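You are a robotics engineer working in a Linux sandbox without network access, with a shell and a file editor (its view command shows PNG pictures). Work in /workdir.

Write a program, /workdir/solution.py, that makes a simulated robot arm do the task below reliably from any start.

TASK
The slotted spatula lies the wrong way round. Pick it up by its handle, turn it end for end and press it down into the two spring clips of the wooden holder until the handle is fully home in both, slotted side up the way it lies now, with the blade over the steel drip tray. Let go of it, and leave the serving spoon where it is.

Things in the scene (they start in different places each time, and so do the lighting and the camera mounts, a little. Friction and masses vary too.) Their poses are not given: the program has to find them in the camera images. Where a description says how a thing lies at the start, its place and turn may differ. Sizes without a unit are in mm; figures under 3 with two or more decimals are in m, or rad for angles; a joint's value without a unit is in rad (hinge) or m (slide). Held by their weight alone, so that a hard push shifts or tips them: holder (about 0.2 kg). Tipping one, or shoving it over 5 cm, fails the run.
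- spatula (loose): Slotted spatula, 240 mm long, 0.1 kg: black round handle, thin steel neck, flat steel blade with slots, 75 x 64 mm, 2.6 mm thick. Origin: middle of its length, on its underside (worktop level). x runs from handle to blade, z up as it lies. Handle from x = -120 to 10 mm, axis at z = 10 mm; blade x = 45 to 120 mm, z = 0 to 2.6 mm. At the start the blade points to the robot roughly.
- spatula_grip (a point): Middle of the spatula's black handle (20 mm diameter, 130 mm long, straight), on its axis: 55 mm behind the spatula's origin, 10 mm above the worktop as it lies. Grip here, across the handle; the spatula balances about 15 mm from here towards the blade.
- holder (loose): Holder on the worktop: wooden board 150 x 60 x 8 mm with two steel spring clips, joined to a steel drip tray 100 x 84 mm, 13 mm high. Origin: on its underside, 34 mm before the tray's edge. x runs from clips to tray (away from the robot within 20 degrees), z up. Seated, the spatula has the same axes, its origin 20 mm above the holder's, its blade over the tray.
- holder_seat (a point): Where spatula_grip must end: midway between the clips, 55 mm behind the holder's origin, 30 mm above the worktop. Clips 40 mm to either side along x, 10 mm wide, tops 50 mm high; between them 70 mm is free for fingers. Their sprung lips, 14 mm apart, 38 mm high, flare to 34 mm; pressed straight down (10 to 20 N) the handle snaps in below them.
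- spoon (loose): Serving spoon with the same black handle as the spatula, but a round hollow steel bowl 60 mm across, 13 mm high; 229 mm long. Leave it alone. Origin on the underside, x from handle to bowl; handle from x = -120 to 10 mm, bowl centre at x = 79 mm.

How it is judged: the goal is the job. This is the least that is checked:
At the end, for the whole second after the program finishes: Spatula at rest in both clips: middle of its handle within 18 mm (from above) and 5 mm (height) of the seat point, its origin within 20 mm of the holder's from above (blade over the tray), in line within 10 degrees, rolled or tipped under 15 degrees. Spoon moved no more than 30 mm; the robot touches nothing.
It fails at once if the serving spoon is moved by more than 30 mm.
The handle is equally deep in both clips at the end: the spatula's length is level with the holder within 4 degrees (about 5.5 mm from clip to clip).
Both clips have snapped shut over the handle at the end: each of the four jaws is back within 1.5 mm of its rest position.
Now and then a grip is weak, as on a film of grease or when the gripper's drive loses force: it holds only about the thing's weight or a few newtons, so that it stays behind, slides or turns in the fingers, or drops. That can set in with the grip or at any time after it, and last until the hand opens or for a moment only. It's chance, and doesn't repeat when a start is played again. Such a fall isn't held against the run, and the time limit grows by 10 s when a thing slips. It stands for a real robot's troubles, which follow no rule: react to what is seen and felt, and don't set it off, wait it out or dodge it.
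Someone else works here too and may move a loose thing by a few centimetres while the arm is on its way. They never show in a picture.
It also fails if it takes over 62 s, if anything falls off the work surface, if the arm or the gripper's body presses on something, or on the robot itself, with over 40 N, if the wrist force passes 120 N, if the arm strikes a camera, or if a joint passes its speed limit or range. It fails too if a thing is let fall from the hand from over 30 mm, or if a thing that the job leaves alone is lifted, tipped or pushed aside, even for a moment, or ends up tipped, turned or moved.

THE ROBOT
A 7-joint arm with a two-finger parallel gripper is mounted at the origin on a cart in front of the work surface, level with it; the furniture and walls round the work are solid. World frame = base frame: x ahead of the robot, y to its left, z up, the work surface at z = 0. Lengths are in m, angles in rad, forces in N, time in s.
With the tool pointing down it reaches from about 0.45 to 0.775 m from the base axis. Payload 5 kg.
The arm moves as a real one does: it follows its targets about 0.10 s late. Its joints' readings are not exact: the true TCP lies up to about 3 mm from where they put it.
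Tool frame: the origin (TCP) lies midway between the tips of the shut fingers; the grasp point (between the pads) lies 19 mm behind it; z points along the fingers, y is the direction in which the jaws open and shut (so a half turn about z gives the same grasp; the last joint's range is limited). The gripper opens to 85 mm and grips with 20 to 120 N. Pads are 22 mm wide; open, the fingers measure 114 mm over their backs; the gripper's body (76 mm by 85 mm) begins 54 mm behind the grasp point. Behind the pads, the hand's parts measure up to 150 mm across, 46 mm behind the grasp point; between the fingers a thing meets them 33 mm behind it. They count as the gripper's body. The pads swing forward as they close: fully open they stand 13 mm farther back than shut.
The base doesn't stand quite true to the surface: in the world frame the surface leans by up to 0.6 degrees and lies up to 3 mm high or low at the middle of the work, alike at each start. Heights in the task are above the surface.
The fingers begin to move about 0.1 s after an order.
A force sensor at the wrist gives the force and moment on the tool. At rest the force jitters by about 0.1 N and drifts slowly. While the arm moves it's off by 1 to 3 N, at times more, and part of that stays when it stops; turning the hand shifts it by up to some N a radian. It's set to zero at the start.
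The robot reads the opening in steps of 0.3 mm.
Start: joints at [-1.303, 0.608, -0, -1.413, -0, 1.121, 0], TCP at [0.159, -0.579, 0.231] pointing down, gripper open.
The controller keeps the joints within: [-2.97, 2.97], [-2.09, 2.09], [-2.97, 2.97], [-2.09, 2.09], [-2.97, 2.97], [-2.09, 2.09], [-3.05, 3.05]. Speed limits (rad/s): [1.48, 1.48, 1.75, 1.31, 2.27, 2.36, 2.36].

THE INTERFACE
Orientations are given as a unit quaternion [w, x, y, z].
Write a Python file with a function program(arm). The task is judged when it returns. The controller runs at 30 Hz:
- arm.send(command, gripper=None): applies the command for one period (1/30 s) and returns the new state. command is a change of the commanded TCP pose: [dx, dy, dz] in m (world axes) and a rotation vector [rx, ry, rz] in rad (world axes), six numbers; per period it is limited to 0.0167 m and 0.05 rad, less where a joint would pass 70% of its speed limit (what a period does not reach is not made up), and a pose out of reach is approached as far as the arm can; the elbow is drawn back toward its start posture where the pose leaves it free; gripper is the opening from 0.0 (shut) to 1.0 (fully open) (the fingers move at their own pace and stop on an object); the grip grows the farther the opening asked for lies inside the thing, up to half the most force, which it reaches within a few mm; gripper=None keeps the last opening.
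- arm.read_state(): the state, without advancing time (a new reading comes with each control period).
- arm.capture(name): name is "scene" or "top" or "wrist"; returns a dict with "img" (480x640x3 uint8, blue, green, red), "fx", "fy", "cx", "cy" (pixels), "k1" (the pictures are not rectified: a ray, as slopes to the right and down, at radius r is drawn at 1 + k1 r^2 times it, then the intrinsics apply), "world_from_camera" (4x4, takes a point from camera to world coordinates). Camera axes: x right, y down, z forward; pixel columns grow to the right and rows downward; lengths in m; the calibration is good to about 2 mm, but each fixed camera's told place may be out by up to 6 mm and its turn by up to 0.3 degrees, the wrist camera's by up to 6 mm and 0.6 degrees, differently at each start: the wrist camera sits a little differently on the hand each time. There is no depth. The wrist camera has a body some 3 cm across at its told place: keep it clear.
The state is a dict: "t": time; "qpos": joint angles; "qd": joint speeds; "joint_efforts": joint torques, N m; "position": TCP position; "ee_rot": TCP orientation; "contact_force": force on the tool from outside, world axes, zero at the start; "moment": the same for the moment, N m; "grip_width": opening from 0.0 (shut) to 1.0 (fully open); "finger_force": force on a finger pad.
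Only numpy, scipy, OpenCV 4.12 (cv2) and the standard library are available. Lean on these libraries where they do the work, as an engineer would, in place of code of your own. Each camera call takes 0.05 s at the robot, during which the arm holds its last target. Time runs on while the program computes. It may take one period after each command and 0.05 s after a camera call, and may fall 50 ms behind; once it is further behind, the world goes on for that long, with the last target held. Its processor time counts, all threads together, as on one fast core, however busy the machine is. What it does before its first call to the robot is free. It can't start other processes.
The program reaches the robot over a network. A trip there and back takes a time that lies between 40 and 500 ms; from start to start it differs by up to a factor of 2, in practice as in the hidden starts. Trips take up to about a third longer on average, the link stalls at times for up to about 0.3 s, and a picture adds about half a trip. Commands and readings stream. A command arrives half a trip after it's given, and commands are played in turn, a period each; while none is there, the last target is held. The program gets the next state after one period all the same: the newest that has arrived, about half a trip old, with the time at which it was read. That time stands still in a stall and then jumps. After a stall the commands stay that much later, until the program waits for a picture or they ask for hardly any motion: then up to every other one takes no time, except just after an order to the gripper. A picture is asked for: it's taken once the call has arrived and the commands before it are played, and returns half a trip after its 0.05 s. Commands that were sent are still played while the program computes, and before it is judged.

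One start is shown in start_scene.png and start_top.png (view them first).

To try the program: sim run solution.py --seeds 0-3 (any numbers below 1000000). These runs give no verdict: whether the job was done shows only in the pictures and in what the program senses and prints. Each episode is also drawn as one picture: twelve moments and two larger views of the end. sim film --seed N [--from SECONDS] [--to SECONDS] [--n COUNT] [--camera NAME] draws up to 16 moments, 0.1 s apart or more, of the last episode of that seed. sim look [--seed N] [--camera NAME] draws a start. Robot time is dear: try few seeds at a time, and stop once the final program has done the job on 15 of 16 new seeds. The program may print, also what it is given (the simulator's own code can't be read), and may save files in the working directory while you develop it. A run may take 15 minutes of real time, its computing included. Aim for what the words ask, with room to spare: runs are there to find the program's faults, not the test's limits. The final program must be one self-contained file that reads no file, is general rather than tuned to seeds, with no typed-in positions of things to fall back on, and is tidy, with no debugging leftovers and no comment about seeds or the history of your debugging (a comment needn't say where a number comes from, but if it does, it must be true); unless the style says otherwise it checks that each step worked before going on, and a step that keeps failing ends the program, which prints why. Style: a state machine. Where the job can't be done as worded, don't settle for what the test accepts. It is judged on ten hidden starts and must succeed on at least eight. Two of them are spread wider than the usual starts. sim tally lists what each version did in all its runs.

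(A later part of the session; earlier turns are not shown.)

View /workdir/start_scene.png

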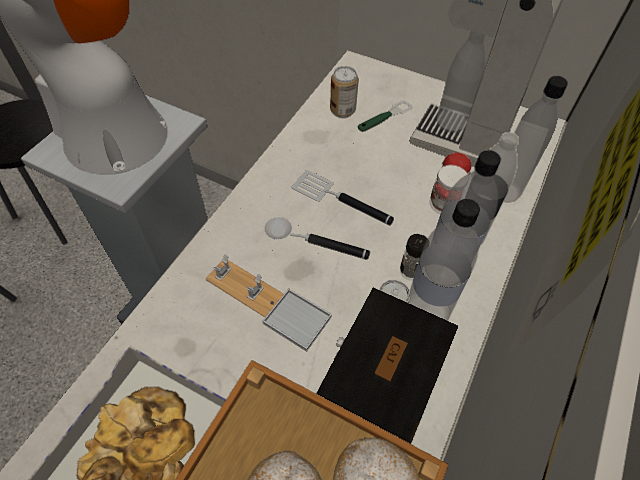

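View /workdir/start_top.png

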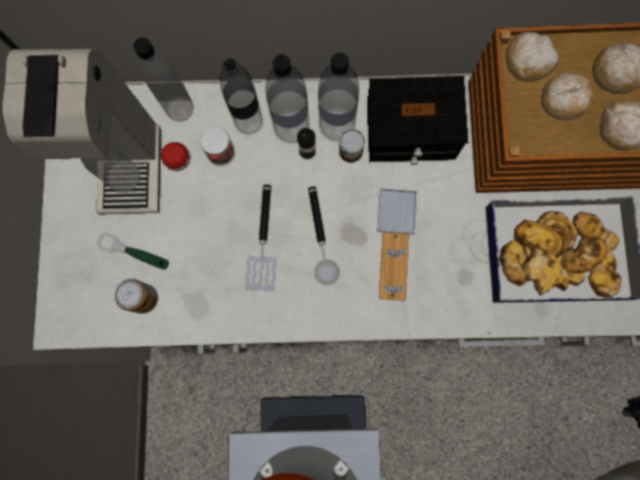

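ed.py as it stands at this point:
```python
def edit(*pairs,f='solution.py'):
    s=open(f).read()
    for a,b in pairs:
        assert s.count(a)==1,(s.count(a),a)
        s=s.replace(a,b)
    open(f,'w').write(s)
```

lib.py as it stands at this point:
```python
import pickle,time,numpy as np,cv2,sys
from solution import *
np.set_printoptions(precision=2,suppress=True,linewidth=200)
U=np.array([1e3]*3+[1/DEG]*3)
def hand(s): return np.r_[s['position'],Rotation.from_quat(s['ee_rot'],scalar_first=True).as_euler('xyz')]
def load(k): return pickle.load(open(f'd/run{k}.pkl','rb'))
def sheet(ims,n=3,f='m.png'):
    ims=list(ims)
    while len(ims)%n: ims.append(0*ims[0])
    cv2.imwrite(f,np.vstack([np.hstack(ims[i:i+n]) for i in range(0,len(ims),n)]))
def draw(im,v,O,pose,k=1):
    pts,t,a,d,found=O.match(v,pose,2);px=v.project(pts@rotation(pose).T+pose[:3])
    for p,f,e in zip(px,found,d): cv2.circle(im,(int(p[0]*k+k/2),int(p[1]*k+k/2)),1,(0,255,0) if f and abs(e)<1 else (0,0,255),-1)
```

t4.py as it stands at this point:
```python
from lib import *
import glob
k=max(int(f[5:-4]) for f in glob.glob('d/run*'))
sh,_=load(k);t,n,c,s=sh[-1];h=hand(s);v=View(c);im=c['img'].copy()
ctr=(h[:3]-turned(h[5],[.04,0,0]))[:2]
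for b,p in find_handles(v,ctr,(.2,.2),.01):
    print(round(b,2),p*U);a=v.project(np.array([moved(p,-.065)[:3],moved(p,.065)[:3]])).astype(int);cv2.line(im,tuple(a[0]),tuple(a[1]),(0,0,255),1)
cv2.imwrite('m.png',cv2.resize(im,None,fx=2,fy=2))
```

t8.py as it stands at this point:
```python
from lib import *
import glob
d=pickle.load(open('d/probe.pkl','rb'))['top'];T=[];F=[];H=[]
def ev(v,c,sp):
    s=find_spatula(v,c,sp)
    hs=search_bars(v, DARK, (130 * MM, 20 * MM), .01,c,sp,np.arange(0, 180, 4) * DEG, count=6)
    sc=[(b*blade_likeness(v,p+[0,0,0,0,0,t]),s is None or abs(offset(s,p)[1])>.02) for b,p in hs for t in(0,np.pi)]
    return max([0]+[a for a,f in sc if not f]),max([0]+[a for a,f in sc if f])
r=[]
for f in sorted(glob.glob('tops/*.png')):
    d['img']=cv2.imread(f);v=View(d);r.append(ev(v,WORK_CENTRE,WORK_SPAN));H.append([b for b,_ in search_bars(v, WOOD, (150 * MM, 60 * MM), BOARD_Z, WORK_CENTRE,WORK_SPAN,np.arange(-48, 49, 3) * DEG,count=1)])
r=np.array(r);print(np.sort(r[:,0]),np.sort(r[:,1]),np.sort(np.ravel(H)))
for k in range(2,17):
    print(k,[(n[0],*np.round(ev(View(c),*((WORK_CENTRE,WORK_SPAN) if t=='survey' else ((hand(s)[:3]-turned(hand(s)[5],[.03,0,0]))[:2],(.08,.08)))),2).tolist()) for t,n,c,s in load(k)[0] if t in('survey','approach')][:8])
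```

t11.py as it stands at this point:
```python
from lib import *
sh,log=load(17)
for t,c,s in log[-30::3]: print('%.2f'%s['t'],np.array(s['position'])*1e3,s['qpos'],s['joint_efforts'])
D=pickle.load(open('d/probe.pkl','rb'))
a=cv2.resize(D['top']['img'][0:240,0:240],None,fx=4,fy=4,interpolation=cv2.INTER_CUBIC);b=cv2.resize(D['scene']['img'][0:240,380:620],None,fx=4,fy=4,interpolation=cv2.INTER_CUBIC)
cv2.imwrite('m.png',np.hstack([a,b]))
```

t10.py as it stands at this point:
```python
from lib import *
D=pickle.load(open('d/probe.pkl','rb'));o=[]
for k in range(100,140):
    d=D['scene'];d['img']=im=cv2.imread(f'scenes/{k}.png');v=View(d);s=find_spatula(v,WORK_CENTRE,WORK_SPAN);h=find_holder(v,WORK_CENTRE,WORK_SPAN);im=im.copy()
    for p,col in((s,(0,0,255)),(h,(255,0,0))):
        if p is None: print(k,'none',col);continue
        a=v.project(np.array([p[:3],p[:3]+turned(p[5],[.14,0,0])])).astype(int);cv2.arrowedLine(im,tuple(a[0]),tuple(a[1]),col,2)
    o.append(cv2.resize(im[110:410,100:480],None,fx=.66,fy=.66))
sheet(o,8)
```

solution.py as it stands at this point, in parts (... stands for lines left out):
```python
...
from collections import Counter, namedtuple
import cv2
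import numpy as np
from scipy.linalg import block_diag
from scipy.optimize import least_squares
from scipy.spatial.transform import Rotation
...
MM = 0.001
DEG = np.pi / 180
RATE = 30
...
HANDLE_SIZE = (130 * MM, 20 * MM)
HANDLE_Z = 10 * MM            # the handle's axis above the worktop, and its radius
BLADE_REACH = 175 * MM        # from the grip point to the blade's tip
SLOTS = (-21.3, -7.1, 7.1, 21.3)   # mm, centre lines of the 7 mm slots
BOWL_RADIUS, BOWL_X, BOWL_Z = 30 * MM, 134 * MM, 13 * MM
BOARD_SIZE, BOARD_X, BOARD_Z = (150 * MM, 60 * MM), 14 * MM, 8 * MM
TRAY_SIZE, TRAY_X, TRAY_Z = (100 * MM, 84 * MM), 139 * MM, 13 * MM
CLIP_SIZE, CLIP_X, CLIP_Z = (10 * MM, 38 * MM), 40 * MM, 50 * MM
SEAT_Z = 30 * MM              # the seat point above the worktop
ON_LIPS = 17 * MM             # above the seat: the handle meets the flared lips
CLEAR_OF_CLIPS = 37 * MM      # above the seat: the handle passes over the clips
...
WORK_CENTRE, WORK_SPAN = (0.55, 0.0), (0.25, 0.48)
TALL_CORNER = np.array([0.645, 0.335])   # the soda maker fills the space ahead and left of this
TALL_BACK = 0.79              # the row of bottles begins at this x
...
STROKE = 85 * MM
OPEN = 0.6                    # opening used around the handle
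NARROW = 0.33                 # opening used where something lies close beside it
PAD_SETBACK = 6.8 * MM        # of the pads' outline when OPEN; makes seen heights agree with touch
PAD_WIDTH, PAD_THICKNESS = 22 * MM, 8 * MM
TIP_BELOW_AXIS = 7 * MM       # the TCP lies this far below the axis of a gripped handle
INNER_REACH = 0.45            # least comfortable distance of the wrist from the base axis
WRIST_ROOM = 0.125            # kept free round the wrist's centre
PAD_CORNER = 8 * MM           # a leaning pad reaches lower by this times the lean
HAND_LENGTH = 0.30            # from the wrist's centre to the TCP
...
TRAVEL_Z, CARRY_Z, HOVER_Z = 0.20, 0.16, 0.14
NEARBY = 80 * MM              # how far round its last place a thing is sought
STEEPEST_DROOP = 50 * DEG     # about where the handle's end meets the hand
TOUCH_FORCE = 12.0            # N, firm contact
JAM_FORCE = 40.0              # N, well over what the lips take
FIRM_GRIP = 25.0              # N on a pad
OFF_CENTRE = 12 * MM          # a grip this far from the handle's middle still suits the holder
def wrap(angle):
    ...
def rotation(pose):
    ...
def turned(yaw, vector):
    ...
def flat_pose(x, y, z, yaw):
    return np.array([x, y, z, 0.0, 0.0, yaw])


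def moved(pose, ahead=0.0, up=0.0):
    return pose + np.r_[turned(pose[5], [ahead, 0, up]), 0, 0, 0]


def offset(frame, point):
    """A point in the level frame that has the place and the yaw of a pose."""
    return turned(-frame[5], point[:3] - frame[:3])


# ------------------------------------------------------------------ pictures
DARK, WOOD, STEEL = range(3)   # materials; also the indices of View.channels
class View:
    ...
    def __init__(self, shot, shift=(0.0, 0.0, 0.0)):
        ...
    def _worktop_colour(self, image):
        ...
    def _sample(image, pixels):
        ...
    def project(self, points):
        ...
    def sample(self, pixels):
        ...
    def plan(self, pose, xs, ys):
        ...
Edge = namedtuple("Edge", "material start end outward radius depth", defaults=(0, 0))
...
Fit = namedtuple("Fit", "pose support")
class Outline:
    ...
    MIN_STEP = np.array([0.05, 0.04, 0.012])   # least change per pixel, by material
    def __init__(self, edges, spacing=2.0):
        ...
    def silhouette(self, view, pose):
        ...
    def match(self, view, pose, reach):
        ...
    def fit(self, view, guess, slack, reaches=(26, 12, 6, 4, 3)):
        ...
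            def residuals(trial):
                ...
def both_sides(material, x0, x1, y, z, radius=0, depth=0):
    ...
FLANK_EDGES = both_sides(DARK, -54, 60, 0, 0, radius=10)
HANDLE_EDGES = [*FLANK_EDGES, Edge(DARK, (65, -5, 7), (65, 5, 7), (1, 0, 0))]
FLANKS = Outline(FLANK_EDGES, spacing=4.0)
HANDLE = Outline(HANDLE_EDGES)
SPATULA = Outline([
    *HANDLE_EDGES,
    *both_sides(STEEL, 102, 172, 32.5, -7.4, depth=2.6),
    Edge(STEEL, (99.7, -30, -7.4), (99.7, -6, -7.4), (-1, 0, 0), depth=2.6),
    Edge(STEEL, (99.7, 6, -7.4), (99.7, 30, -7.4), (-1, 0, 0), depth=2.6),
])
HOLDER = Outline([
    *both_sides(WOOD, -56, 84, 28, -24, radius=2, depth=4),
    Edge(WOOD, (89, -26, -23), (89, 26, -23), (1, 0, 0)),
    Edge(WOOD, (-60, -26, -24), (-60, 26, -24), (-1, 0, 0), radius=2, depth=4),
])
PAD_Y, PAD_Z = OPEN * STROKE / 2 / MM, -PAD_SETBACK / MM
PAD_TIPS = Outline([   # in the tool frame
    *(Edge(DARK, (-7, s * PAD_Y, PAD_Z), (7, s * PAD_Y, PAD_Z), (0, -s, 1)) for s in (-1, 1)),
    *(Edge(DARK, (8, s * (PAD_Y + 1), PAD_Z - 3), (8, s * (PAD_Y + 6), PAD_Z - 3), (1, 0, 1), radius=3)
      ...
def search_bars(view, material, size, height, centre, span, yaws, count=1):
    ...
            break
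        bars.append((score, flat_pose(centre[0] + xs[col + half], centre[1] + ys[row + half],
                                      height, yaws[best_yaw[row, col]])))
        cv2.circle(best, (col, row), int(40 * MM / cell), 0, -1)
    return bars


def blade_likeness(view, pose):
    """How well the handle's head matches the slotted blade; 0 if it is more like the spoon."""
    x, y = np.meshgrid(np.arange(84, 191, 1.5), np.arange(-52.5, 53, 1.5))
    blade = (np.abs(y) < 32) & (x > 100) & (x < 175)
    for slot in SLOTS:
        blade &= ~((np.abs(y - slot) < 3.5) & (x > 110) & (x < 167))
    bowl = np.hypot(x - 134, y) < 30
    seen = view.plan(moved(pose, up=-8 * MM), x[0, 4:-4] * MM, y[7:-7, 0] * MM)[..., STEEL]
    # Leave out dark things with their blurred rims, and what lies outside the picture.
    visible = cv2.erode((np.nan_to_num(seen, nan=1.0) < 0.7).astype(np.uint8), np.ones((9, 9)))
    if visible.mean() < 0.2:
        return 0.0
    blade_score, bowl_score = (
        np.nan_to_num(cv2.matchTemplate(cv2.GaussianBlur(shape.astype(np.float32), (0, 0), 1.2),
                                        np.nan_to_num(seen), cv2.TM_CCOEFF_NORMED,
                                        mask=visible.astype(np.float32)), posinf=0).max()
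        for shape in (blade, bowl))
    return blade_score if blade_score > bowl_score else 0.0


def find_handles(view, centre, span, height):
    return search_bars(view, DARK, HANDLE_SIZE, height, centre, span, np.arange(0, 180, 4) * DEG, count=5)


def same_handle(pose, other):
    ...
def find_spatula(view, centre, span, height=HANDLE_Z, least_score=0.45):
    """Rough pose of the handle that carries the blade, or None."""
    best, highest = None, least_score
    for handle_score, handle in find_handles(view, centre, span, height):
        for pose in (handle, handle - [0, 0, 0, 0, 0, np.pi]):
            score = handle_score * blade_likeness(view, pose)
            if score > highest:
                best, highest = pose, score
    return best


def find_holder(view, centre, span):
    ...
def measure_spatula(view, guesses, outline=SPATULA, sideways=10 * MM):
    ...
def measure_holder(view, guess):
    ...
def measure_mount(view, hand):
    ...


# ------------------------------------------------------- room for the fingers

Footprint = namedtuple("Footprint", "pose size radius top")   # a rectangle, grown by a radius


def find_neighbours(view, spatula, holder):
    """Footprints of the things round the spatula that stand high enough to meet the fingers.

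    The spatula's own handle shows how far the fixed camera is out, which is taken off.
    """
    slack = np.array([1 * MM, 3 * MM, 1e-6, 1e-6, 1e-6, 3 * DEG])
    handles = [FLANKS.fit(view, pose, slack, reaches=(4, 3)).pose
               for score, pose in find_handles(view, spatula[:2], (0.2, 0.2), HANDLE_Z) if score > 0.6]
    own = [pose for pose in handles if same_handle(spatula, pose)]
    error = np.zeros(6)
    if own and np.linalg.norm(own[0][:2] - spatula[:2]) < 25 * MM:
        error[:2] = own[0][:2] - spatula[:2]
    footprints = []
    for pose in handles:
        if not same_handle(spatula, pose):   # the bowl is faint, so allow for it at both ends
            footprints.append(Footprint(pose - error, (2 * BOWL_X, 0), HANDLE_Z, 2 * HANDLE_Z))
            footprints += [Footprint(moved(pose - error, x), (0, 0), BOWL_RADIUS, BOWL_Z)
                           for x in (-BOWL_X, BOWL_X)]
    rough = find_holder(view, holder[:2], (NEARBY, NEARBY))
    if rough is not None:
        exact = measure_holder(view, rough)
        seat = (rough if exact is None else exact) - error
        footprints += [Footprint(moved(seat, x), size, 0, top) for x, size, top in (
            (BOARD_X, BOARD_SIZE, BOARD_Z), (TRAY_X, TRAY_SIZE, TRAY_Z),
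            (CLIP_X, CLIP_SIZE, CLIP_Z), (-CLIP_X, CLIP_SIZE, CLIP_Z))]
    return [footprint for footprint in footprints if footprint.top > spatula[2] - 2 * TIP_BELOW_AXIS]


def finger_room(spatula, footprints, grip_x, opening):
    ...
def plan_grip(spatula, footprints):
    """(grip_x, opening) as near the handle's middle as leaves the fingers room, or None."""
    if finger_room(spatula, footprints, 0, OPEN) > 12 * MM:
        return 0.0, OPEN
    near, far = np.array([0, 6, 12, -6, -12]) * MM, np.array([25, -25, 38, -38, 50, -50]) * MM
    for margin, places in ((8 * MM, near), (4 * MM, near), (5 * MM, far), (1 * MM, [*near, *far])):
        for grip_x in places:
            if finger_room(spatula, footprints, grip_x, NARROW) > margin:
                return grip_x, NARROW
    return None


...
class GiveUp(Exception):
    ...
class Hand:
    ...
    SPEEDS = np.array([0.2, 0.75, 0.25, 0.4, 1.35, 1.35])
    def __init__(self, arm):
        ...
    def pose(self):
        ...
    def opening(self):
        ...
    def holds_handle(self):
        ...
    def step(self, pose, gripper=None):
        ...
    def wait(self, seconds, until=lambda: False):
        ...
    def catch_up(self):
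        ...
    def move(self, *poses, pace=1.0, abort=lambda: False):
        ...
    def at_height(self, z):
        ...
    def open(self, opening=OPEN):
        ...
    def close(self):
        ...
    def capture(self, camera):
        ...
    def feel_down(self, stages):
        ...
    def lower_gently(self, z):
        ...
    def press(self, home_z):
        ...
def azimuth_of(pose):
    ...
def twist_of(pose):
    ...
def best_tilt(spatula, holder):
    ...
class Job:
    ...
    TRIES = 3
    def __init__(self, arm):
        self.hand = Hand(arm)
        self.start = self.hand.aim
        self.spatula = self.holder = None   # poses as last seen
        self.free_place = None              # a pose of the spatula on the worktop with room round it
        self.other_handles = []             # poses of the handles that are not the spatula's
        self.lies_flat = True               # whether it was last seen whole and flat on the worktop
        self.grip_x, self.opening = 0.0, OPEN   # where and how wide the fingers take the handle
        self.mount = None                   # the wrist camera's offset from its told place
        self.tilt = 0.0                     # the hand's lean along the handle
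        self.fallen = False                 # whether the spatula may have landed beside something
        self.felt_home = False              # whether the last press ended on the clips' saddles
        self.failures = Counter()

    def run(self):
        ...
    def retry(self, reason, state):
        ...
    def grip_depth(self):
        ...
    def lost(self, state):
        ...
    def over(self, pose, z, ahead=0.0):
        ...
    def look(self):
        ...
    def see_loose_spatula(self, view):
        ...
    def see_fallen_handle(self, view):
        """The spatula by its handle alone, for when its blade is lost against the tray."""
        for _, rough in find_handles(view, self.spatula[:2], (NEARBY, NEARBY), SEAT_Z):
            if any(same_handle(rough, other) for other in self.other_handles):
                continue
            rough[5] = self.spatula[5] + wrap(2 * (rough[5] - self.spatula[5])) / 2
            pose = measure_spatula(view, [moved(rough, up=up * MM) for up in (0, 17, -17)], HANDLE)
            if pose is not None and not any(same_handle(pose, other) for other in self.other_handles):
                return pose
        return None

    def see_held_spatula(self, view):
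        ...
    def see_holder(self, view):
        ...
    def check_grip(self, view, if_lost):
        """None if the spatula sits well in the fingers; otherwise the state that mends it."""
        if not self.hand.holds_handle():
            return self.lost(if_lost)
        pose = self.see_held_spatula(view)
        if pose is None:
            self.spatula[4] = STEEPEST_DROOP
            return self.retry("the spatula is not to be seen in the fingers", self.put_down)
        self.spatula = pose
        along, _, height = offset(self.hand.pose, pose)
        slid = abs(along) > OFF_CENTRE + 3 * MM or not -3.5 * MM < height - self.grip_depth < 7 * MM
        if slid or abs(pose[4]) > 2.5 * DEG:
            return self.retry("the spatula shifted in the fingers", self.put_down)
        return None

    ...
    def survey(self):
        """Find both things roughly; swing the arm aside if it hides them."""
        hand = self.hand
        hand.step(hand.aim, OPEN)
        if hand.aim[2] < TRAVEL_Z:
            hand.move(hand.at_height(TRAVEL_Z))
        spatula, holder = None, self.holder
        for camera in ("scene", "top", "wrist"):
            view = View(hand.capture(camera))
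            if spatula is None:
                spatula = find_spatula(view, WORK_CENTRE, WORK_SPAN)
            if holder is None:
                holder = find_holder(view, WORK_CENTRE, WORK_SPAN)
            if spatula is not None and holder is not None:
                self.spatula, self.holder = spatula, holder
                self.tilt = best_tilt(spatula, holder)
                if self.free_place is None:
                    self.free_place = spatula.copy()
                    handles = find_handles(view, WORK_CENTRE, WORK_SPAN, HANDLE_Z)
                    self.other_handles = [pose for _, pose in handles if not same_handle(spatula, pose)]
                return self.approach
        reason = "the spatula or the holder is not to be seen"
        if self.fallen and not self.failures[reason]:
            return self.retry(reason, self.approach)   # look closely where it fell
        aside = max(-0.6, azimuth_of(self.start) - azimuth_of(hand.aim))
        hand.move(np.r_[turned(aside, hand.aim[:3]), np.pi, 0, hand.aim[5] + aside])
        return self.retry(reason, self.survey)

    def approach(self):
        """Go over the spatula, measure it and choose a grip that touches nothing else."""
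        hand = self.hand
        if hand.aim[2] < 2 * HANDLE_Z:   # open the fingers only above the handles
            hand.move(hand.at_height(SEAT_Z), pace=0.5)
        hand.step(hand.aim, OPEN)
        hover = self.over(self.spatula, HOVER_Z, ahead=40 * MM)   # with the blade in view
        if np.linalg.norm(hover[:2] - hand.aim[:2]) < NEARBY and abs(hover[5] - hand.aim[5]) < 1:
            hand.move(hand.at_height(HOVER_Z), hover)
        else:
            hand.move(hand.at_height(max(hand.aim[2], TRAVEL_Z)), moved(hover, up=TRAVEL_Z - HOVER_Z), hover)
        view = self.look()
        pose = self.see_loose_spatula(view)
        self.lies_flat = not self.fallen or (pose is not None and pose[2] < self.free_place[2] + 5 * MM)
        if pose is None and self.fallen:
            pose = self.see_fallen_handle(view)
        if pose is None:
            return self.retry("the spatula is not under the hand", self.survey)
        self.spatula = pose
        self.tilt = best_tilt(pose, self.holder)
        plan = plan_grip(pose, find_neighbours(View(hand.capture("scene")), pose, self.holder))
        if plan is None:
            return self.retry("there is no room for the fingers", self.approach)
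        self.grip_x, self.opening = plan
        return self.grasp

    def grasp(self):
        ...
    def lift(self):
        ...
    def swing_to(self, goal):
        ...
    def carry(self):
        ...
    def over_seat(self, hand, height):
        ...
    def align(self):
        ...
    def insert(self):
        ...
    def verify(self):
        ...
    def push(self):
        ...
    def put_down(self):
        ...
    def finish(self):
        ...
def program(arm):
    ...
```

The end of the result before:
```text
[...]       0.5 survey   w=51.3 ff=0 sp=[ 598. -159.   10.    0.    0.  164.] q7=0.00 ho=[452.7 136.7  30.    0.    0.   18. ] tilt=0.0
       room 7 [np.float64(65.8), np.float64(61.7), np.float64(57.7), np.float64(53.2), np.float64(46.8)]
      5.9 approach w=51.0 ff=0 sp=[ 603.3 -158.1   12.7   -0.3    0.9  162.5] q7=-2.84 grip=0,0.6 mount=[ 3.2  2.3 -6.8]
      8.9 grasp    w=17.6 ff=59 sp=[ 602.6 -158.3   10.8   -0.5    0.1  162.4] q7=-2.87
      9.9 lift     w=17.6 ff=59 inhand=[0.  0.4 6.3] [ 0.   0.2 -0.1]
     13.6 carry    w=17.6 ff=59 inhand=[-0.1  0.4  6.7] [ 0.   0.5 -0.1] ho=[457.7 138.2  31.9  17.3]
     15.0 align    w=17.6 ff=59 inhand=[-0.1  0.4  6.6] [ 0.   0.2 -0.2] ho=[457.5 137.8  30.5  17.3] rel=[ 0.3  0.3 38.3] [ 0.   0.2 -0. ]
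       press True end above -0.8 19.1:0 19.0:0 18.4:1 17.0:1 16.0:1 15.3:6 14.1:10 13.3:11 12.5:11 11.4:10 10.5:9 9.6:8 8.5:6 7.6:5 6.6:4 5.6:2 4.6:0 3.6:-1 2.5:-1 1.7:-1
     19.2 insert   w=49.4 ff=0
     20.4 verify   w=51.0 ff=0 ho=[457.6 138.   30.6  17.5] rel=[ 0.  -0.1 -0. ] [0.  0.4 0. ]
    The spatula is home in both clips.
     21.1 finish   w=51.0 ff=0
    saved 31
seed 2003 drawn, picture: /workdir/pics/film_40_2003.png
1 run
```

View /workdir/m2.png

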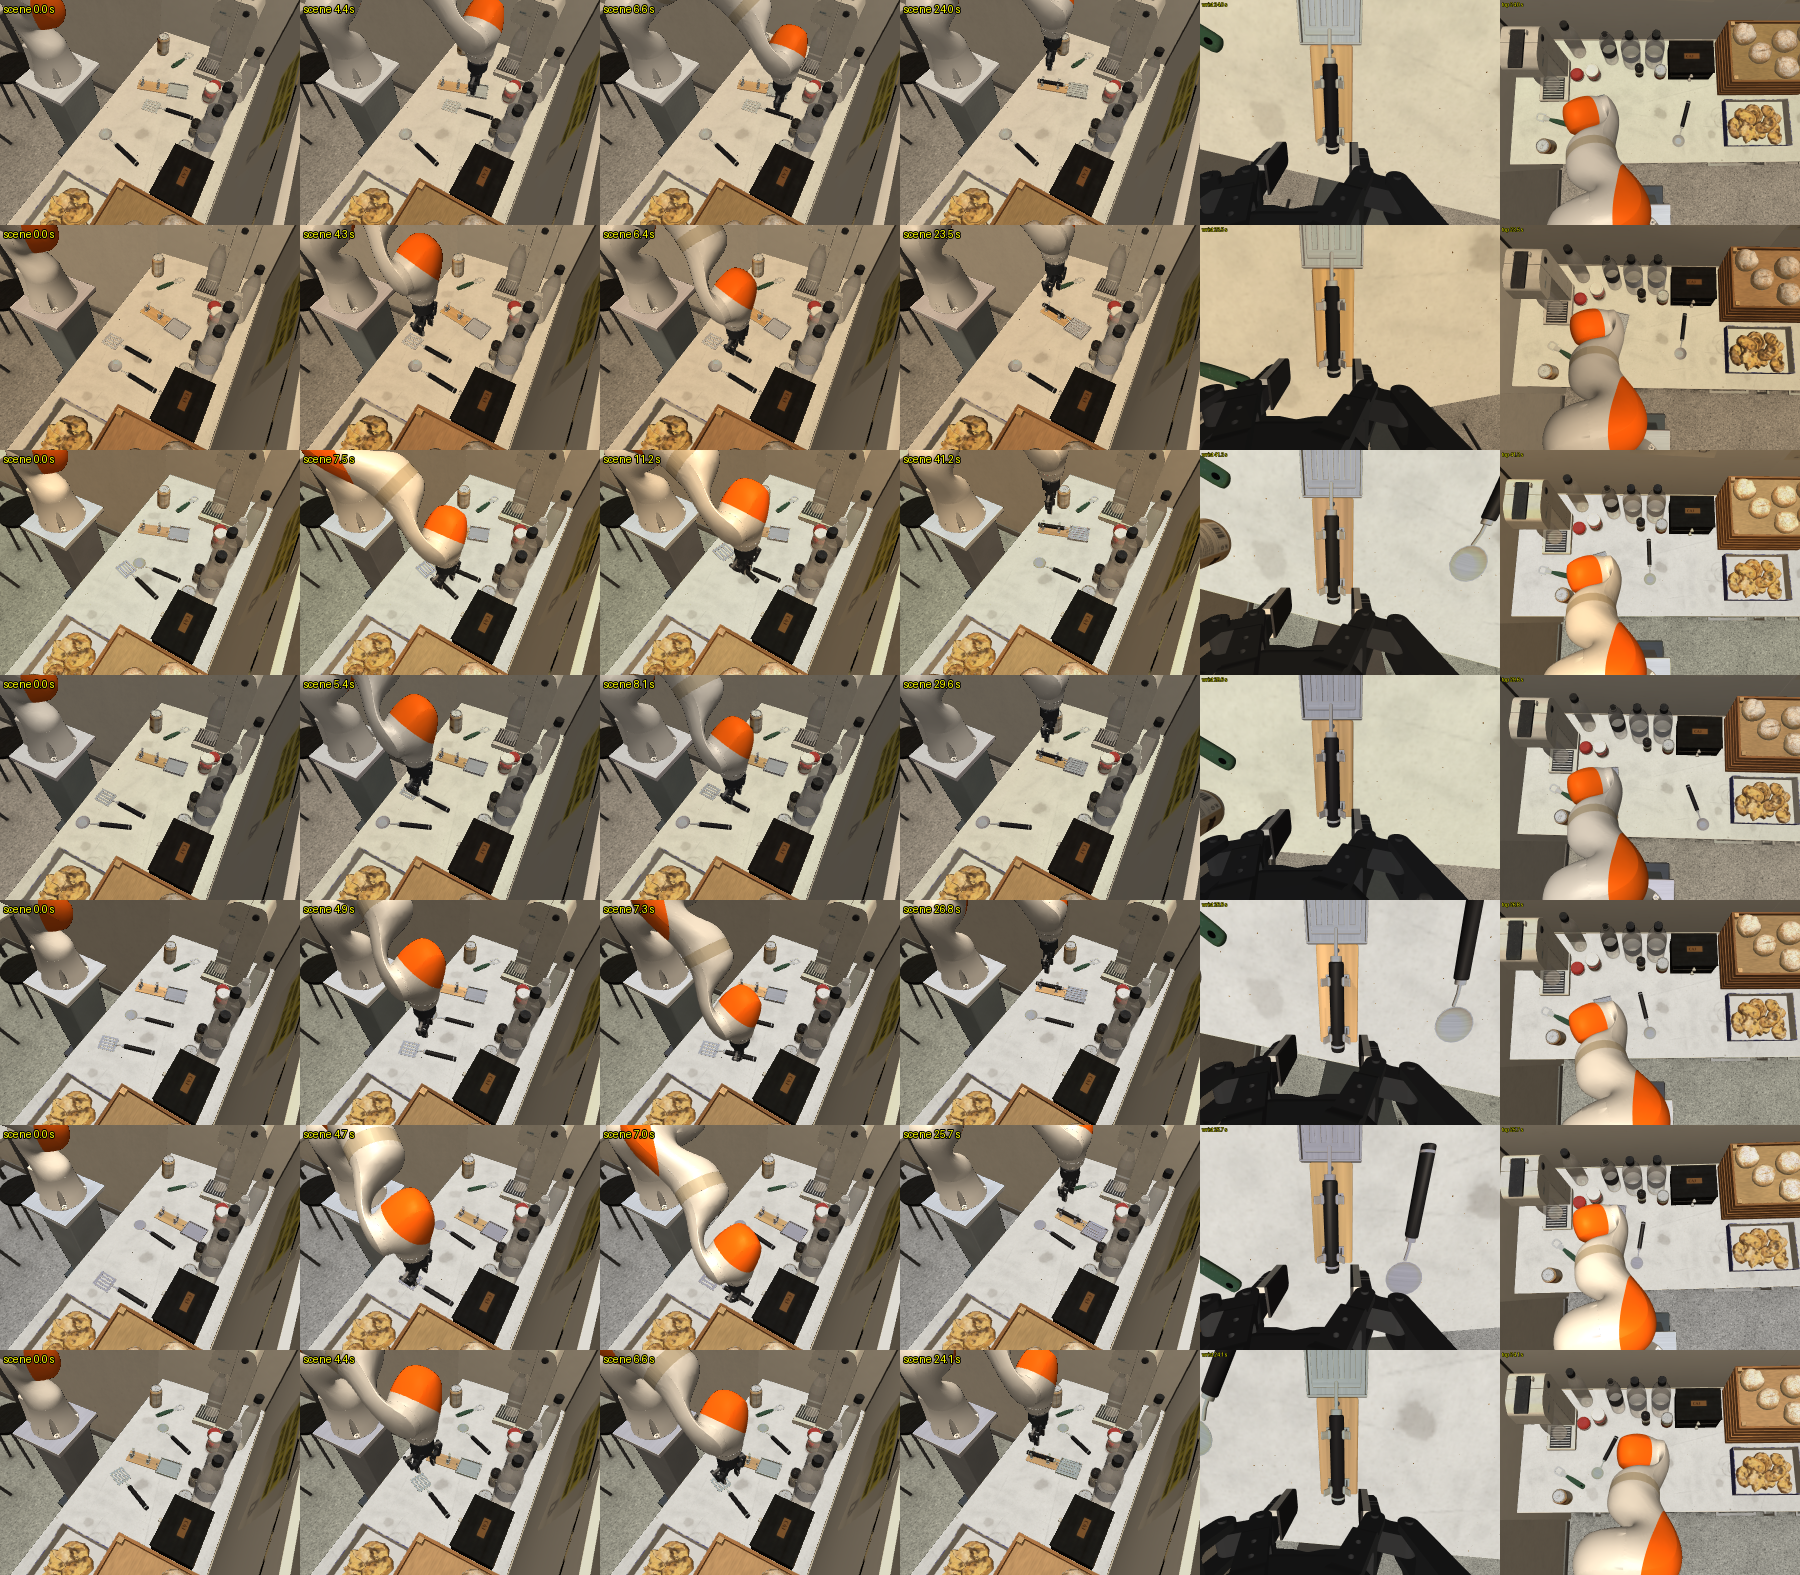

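```bash
cd /workdir; sim tally | tail -4; cp solution.py v19.py; python3 - <<'E'
from ed import edit
s=open('solution.py').read()
a=s.index("def find_neighbours"); b=s.index("    rough = find_holder(view, holder[:2], (NEARBY, NEARBY))\n    if rough is not None:")
s=s[:a]+'''def straighten(view, handle):
    """Refine a rough handle's sideways place and its yaw."""
    slack = np.array([1 * MM, 3 * MM, 1e-6, 1e-6, 1e-6, 3 * DEG])
    return FLANKS.fit(view, handle, slack, reaches=(4, 3)).pose


def find_utensils(view, spatula):
    """Footprints of the other utensils, from a picture without the hand in it."""
    handles, footprints = [spatula], []
    for score, rough in find_handles(view, WORK_CENTRE, WORK_SPAN, HANDLE_Z):
        brown = np.nanmedian(view.plan(rough, np.arange(-50, 51, 5) * MM, [0.0])[..., WOOD]) > 0.35
        if score < 0.6 or brown or any(same_handle(rough, other) for other in handles):
            continue
        pose = straighten(view, rough)
        handles.append(pose)
        footprints.append(Footprint(pose, (HANDLE_SIZE[0], 0), HANDLE_Z, 2 * HANDLE_Z))
        if score > 0.73:   # a full-size handle: the spoon.  If its bowl is too faint, allow for either end.
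            ends = [pose, reversed_pose(pose)]
            bowls = [head_likeness(view, end)[1] for end in ends]
            for end, bowl in zip(ends, bowls):
                if bowl > max(bowls) - 0.3 or max(bowls) < 0.6:
                    footprints += [Footprint(moved(end, BOWL_X), (0, 0), BOWL_RADIUS, BOWL_Z),
                                   Footprint(moved(end, BOWL_X / 2), (BOWL_X, 0), 4 * MM, 2 * HANDLE_Z)]
    return footprints


def find_neighbours(view, spatula, holder, utensils):
    """Footprints of the things round the spatula that stand high enough to meet the fingers.

    The spatula's own handle shows how far the fixed camera is out, which is taken off.
    """
    error = np.zeros(6)
    for _, rough in find_handles(view, spatula[:2], (20 * MM, 20 * MM), HANDLE_Z)[:1]:
        if same_handle(spatula, rough):
            error[:2] = straighten(view, rough)[:2] - spatula[:2]
    footprints = [footprint._replace(pose=footprint.pose - error) for footprint in utensils]
'''+s[b:]
open('solution.py','w').write(s)
edit(
('''def blade_likeness(view, pose):
    """How well the handle's head matches the slotted blade; 0 if it is more like the spoon."""''','''def head_likeness(view, pose):
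    """How well what lies ahead of a handle matches the slotted blade, and how well the bowl."""'''),
('''        return 0.0
    blade_score, bowl_score = (
''','''        return 0.0, 0.0
    return tuple(
'''),
("    return blade_score if blade_score > bowl_score else 0.0\n",""),
('''        for pose in (handle, handle - [0, 0, 0, 0, 0, np.pi]):
            score = handle_score * blade_likeness(view, pose)
            if score > highest:
                best, highest = pose, score
''','''        for pose in (handle, reversed_pose(handle)):
            blade, bowl = head_likeness(view, pose)
            if blade > bowl and handle_score * blade > highest:
                best, highest = pose, handle_score * blade
'''),
('''def offset(frame, point):''','''def reversed_pose(pose):
    return pose - [0, 0, 0, 0, 0, np.pi]


def offset(frame, point):'''),
("np.arange(0, 180, 4) * DEG, count=5)","np.arange(0, 180, 4) * DEG, count=6)"),
("        self.other_handles = []             # poses of the handles that are not the spatula's\n","        self.utensils = []                  # footprints of the other utensils, as the scene camera saw them\n"),
('''        for camera in ("scene", "top", "wrist"):
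            view = View(hand.capture(camera))
''','''        views = {}
        for camera in ("scene", "top", "wrist"):
            view = views[camera] = View(hand.capture(camera))
'''),
('''                    handles = find_handles(view, WORK_CENTRE, WORK_SPAN, HANDLE_Z)
                    self.other_handles = [pose for _, pose in handles if not same_handle(spatula, pose)]
''','''                    self.utensils = find_utensils(views["scene"], spatula)
'''),
('''            if any(same_handle(rough, other) for other in self.other_handles):
                continue
''',''),
("if pose is not None and not any(same_handle(pose, other) for other in self.other_handles):","if pose is not None and not any(same_handle(pose, other.pose) for other in self.utensils):"),
('''        plan = plan_grip(pose, find_neighbours(View(hand.capture("scene")), pose, self.holder))
''','''        plan = plan_grip(pose, find_neighbours(View(hand.capture("scene")), pose, self.holder, self.utensils))
'''),
('''        if slid or abs(pose[4]) > 2.5 * DEG:
''','''        if slid or abs(pose[4]) > 2.5 * DEG:
            self.grip_x = -along
'''),
)
E
cat > t14.py <<'E'
from lib import *
D=pickle.load(open('d/probe.pkl','rb'));o=[];res=[]
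def dr(im,v,F):
    for p,size,r,_ in F:
        a=np.linspace(0,2*np.pi,24,endpoint=False)+.01
        P=np.c_[np.sign(np.cos(a))*size[0]/2+r*np.cos(a),np.sign(np.sin(a))*size[1]/2+r*np.sin(a),0*a]
        cv2.polylines(im,[v.project(p[:3]+turned(p[5],P)).round().astype(int)],True,(0,0,255),1)
for k in range(100,140):
    d=D['scene'];d['img']=im=cv2.imread(f'scenes/{k}.png');v=View(d);s=find_spatula(v,WORK_CENTRE,WORK_SPAN);h=find_holder(v,WORK_CENTRE,WORK_SPAN);im=im.copy()
    F=find_neighbours(v,s,h,find_utensils(v,s));dr(im,v,F);res.append((k,plan_grip(s,F),round(finger_room(s,F,0,NARROW)*1e3)))
    o.append(cv2.resize(im[100:420,100:480],None,fx=.66,fy=.66,interpolation=cv2.INTER_AREA))
sheet(o,8);print([r for r in res if r[1]!=(0,OPEN)])
for k,sp in((24,[.5261,.0201,.01,0,0,162.2*DEG]),(30,[.6149,-.3125,.01,0,0,-170.7*DEG]),(25,[.6511,-.0286,.01,0,0,-177.5*DEG])):
    sh,_=load(k);v0=View(sh[0][2]);s=find_spatula(v0,WORK_CENTRE,WORK_SPAN);h=find_holder(v0,WORK_CENTRE,WORK_SPAN);sp=np.array(sp)
    F=find_neighbours(View(sh[2][2]),sp,h,find_utensils(v0,s));print(k,plan_grip(sp,F),[round(finger_room(sp,F,x*MM,NARROW)*1e3,1) for x in(-12,0,12,25,38)])
E
python3 t14.py
```

View /workdir/m.png

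```text
version 18, dev.py: 1 runs, on seeds 116; peak wrist force 26 N, highest fall 99 mm, largest shift of a thing to be left alone 0 mm
version 19, solution.py as it stands: 8 runs, on seeds 2000-2007; peak wrist force 40 N, highest fall 2 mm, largest shift of a thing to be left alone 2 mm
version 20, dev.py: 1 runs, on seeds 2000; peak wrist force 2 N, highest fall 0 mm, largest shift of a thing to be left alone 0 mm
version 21, dev.py: 1 runs, on seeds 2003; peak wrist force 36 N, highest fall 0 mm, largest shift of a thing to be left alone 2 mm
[(107, (np.float64(0.0), 0.33), 21), (122, (np.float64(0.0), 0.33), 22)]
24 (np.float64(0.025), 0.33) [np.float64(-3.5), np.float64(-3.6), np.float64(-1.6), np.float64(5.4), np.float64(15.1)]
30 (0.0, 0.6) [np.float64(177.5), np.float64(165.5), np.float64(153.6), np.float64(140.6), np.float64(127.6)]
25 (np.float64(0.0), 0.33) [np.float64(27.0), np.float64(18.0), np.float64(14.3), np.float64(14.5), np.float64(14.7)]
```

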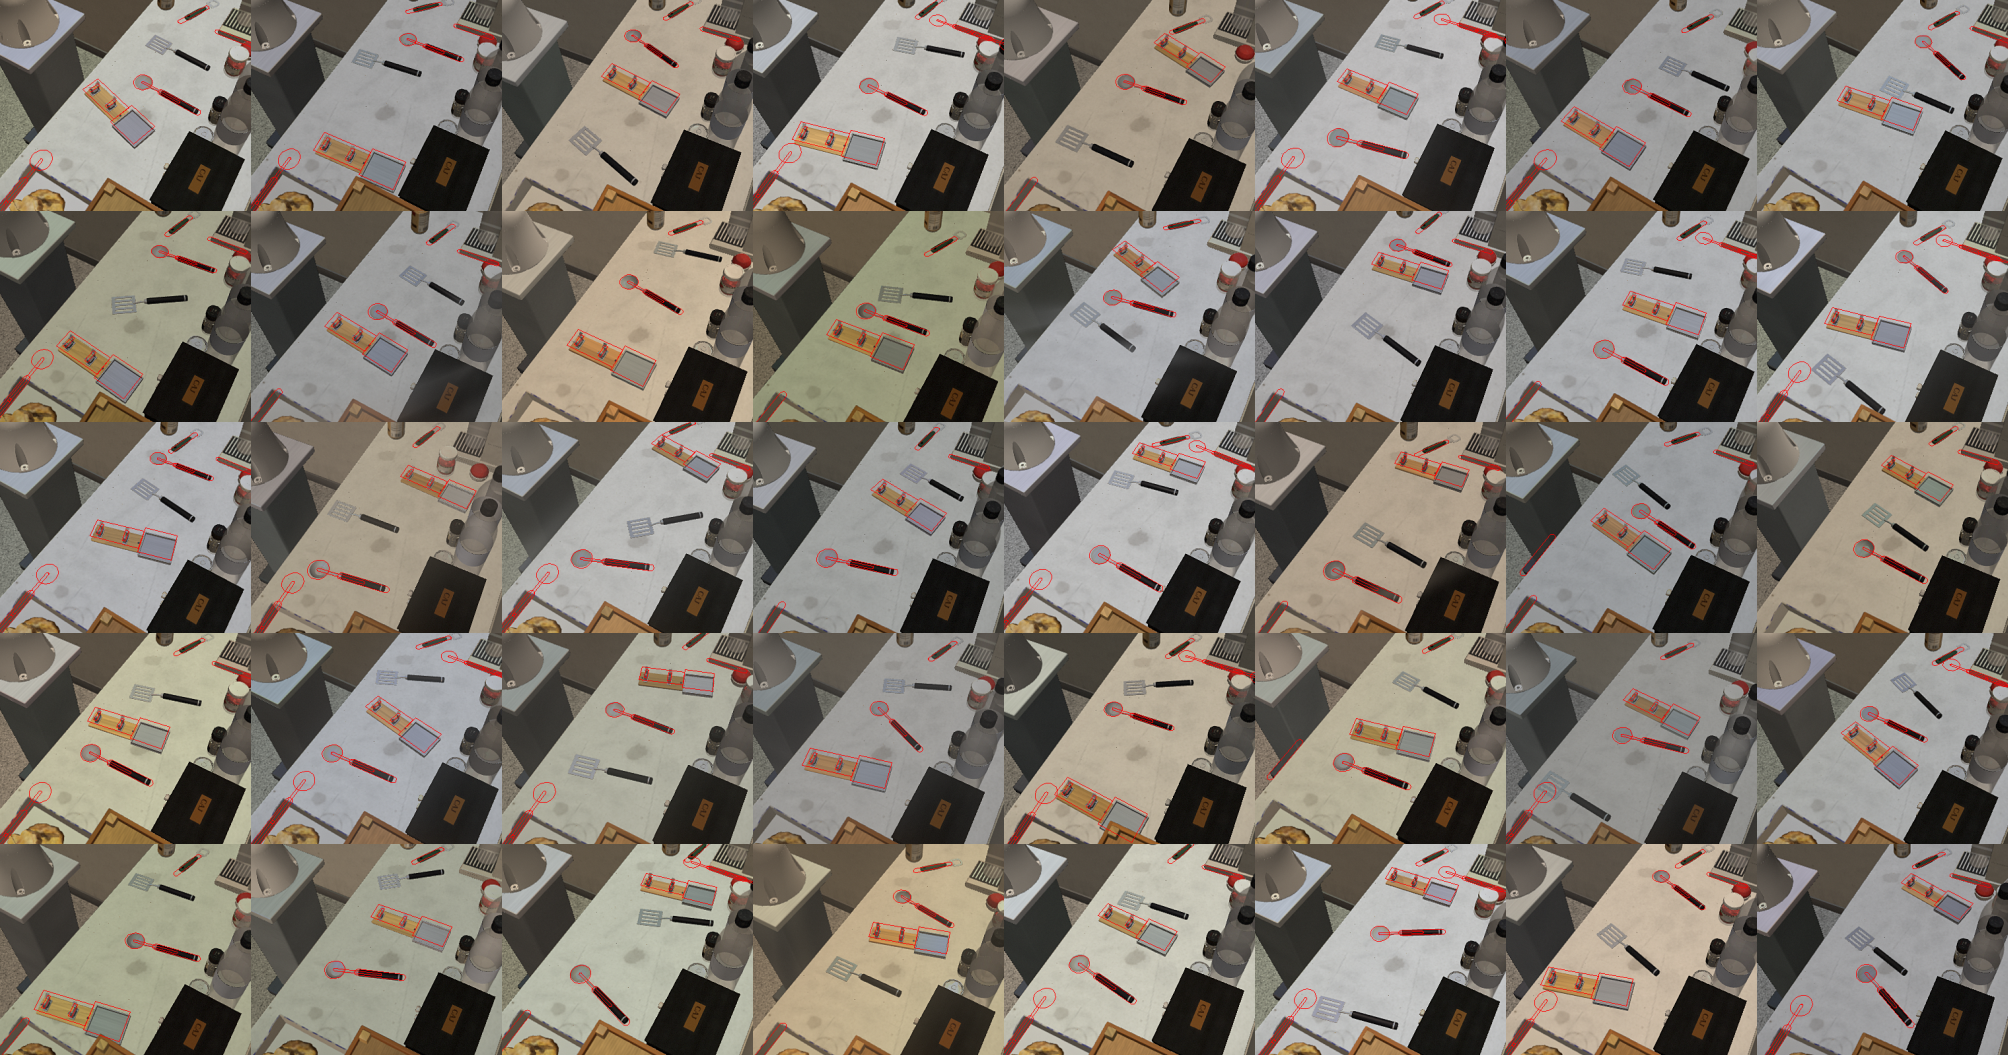

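```bash
cd /workdir; python3 - <<'E'
from ed import edit
edit(("        if score > 0.73:   # a full-size handle: the spoon.  If its bowl is too faint, allow for either end.\n","        if len(footprints) == 1:   # the best match is the spoon; if its bowl is faint, allow for either end\n"))
E
cat > t4.py <<'E'
from lib import *
sh,log=load(31)
sheet([cv2.putText(c['img'].copy(),f"{t} {s['t']:.1f}",(5,20),0,.7,(0,0,255),2) for t,n,c,s in sh[:6]])
for t,c,s in log:
    if 8.2<s['t']<11.2 and round(s['t']*30)%3==0: print(t,'%.1f'%s['t'],np.array(s['position'])*1e3,s['contact_force'],np.array(s['moment'])*100,'%.1f'%(s['grip_width']*85))
E
python3 t4.py; sim film --seed 2003 --from 7.5 --to 12 --n 16 --camera wrist
```

View /workdir/m.png

```text
picture: /workdir/pics/part_4_2003.png
```

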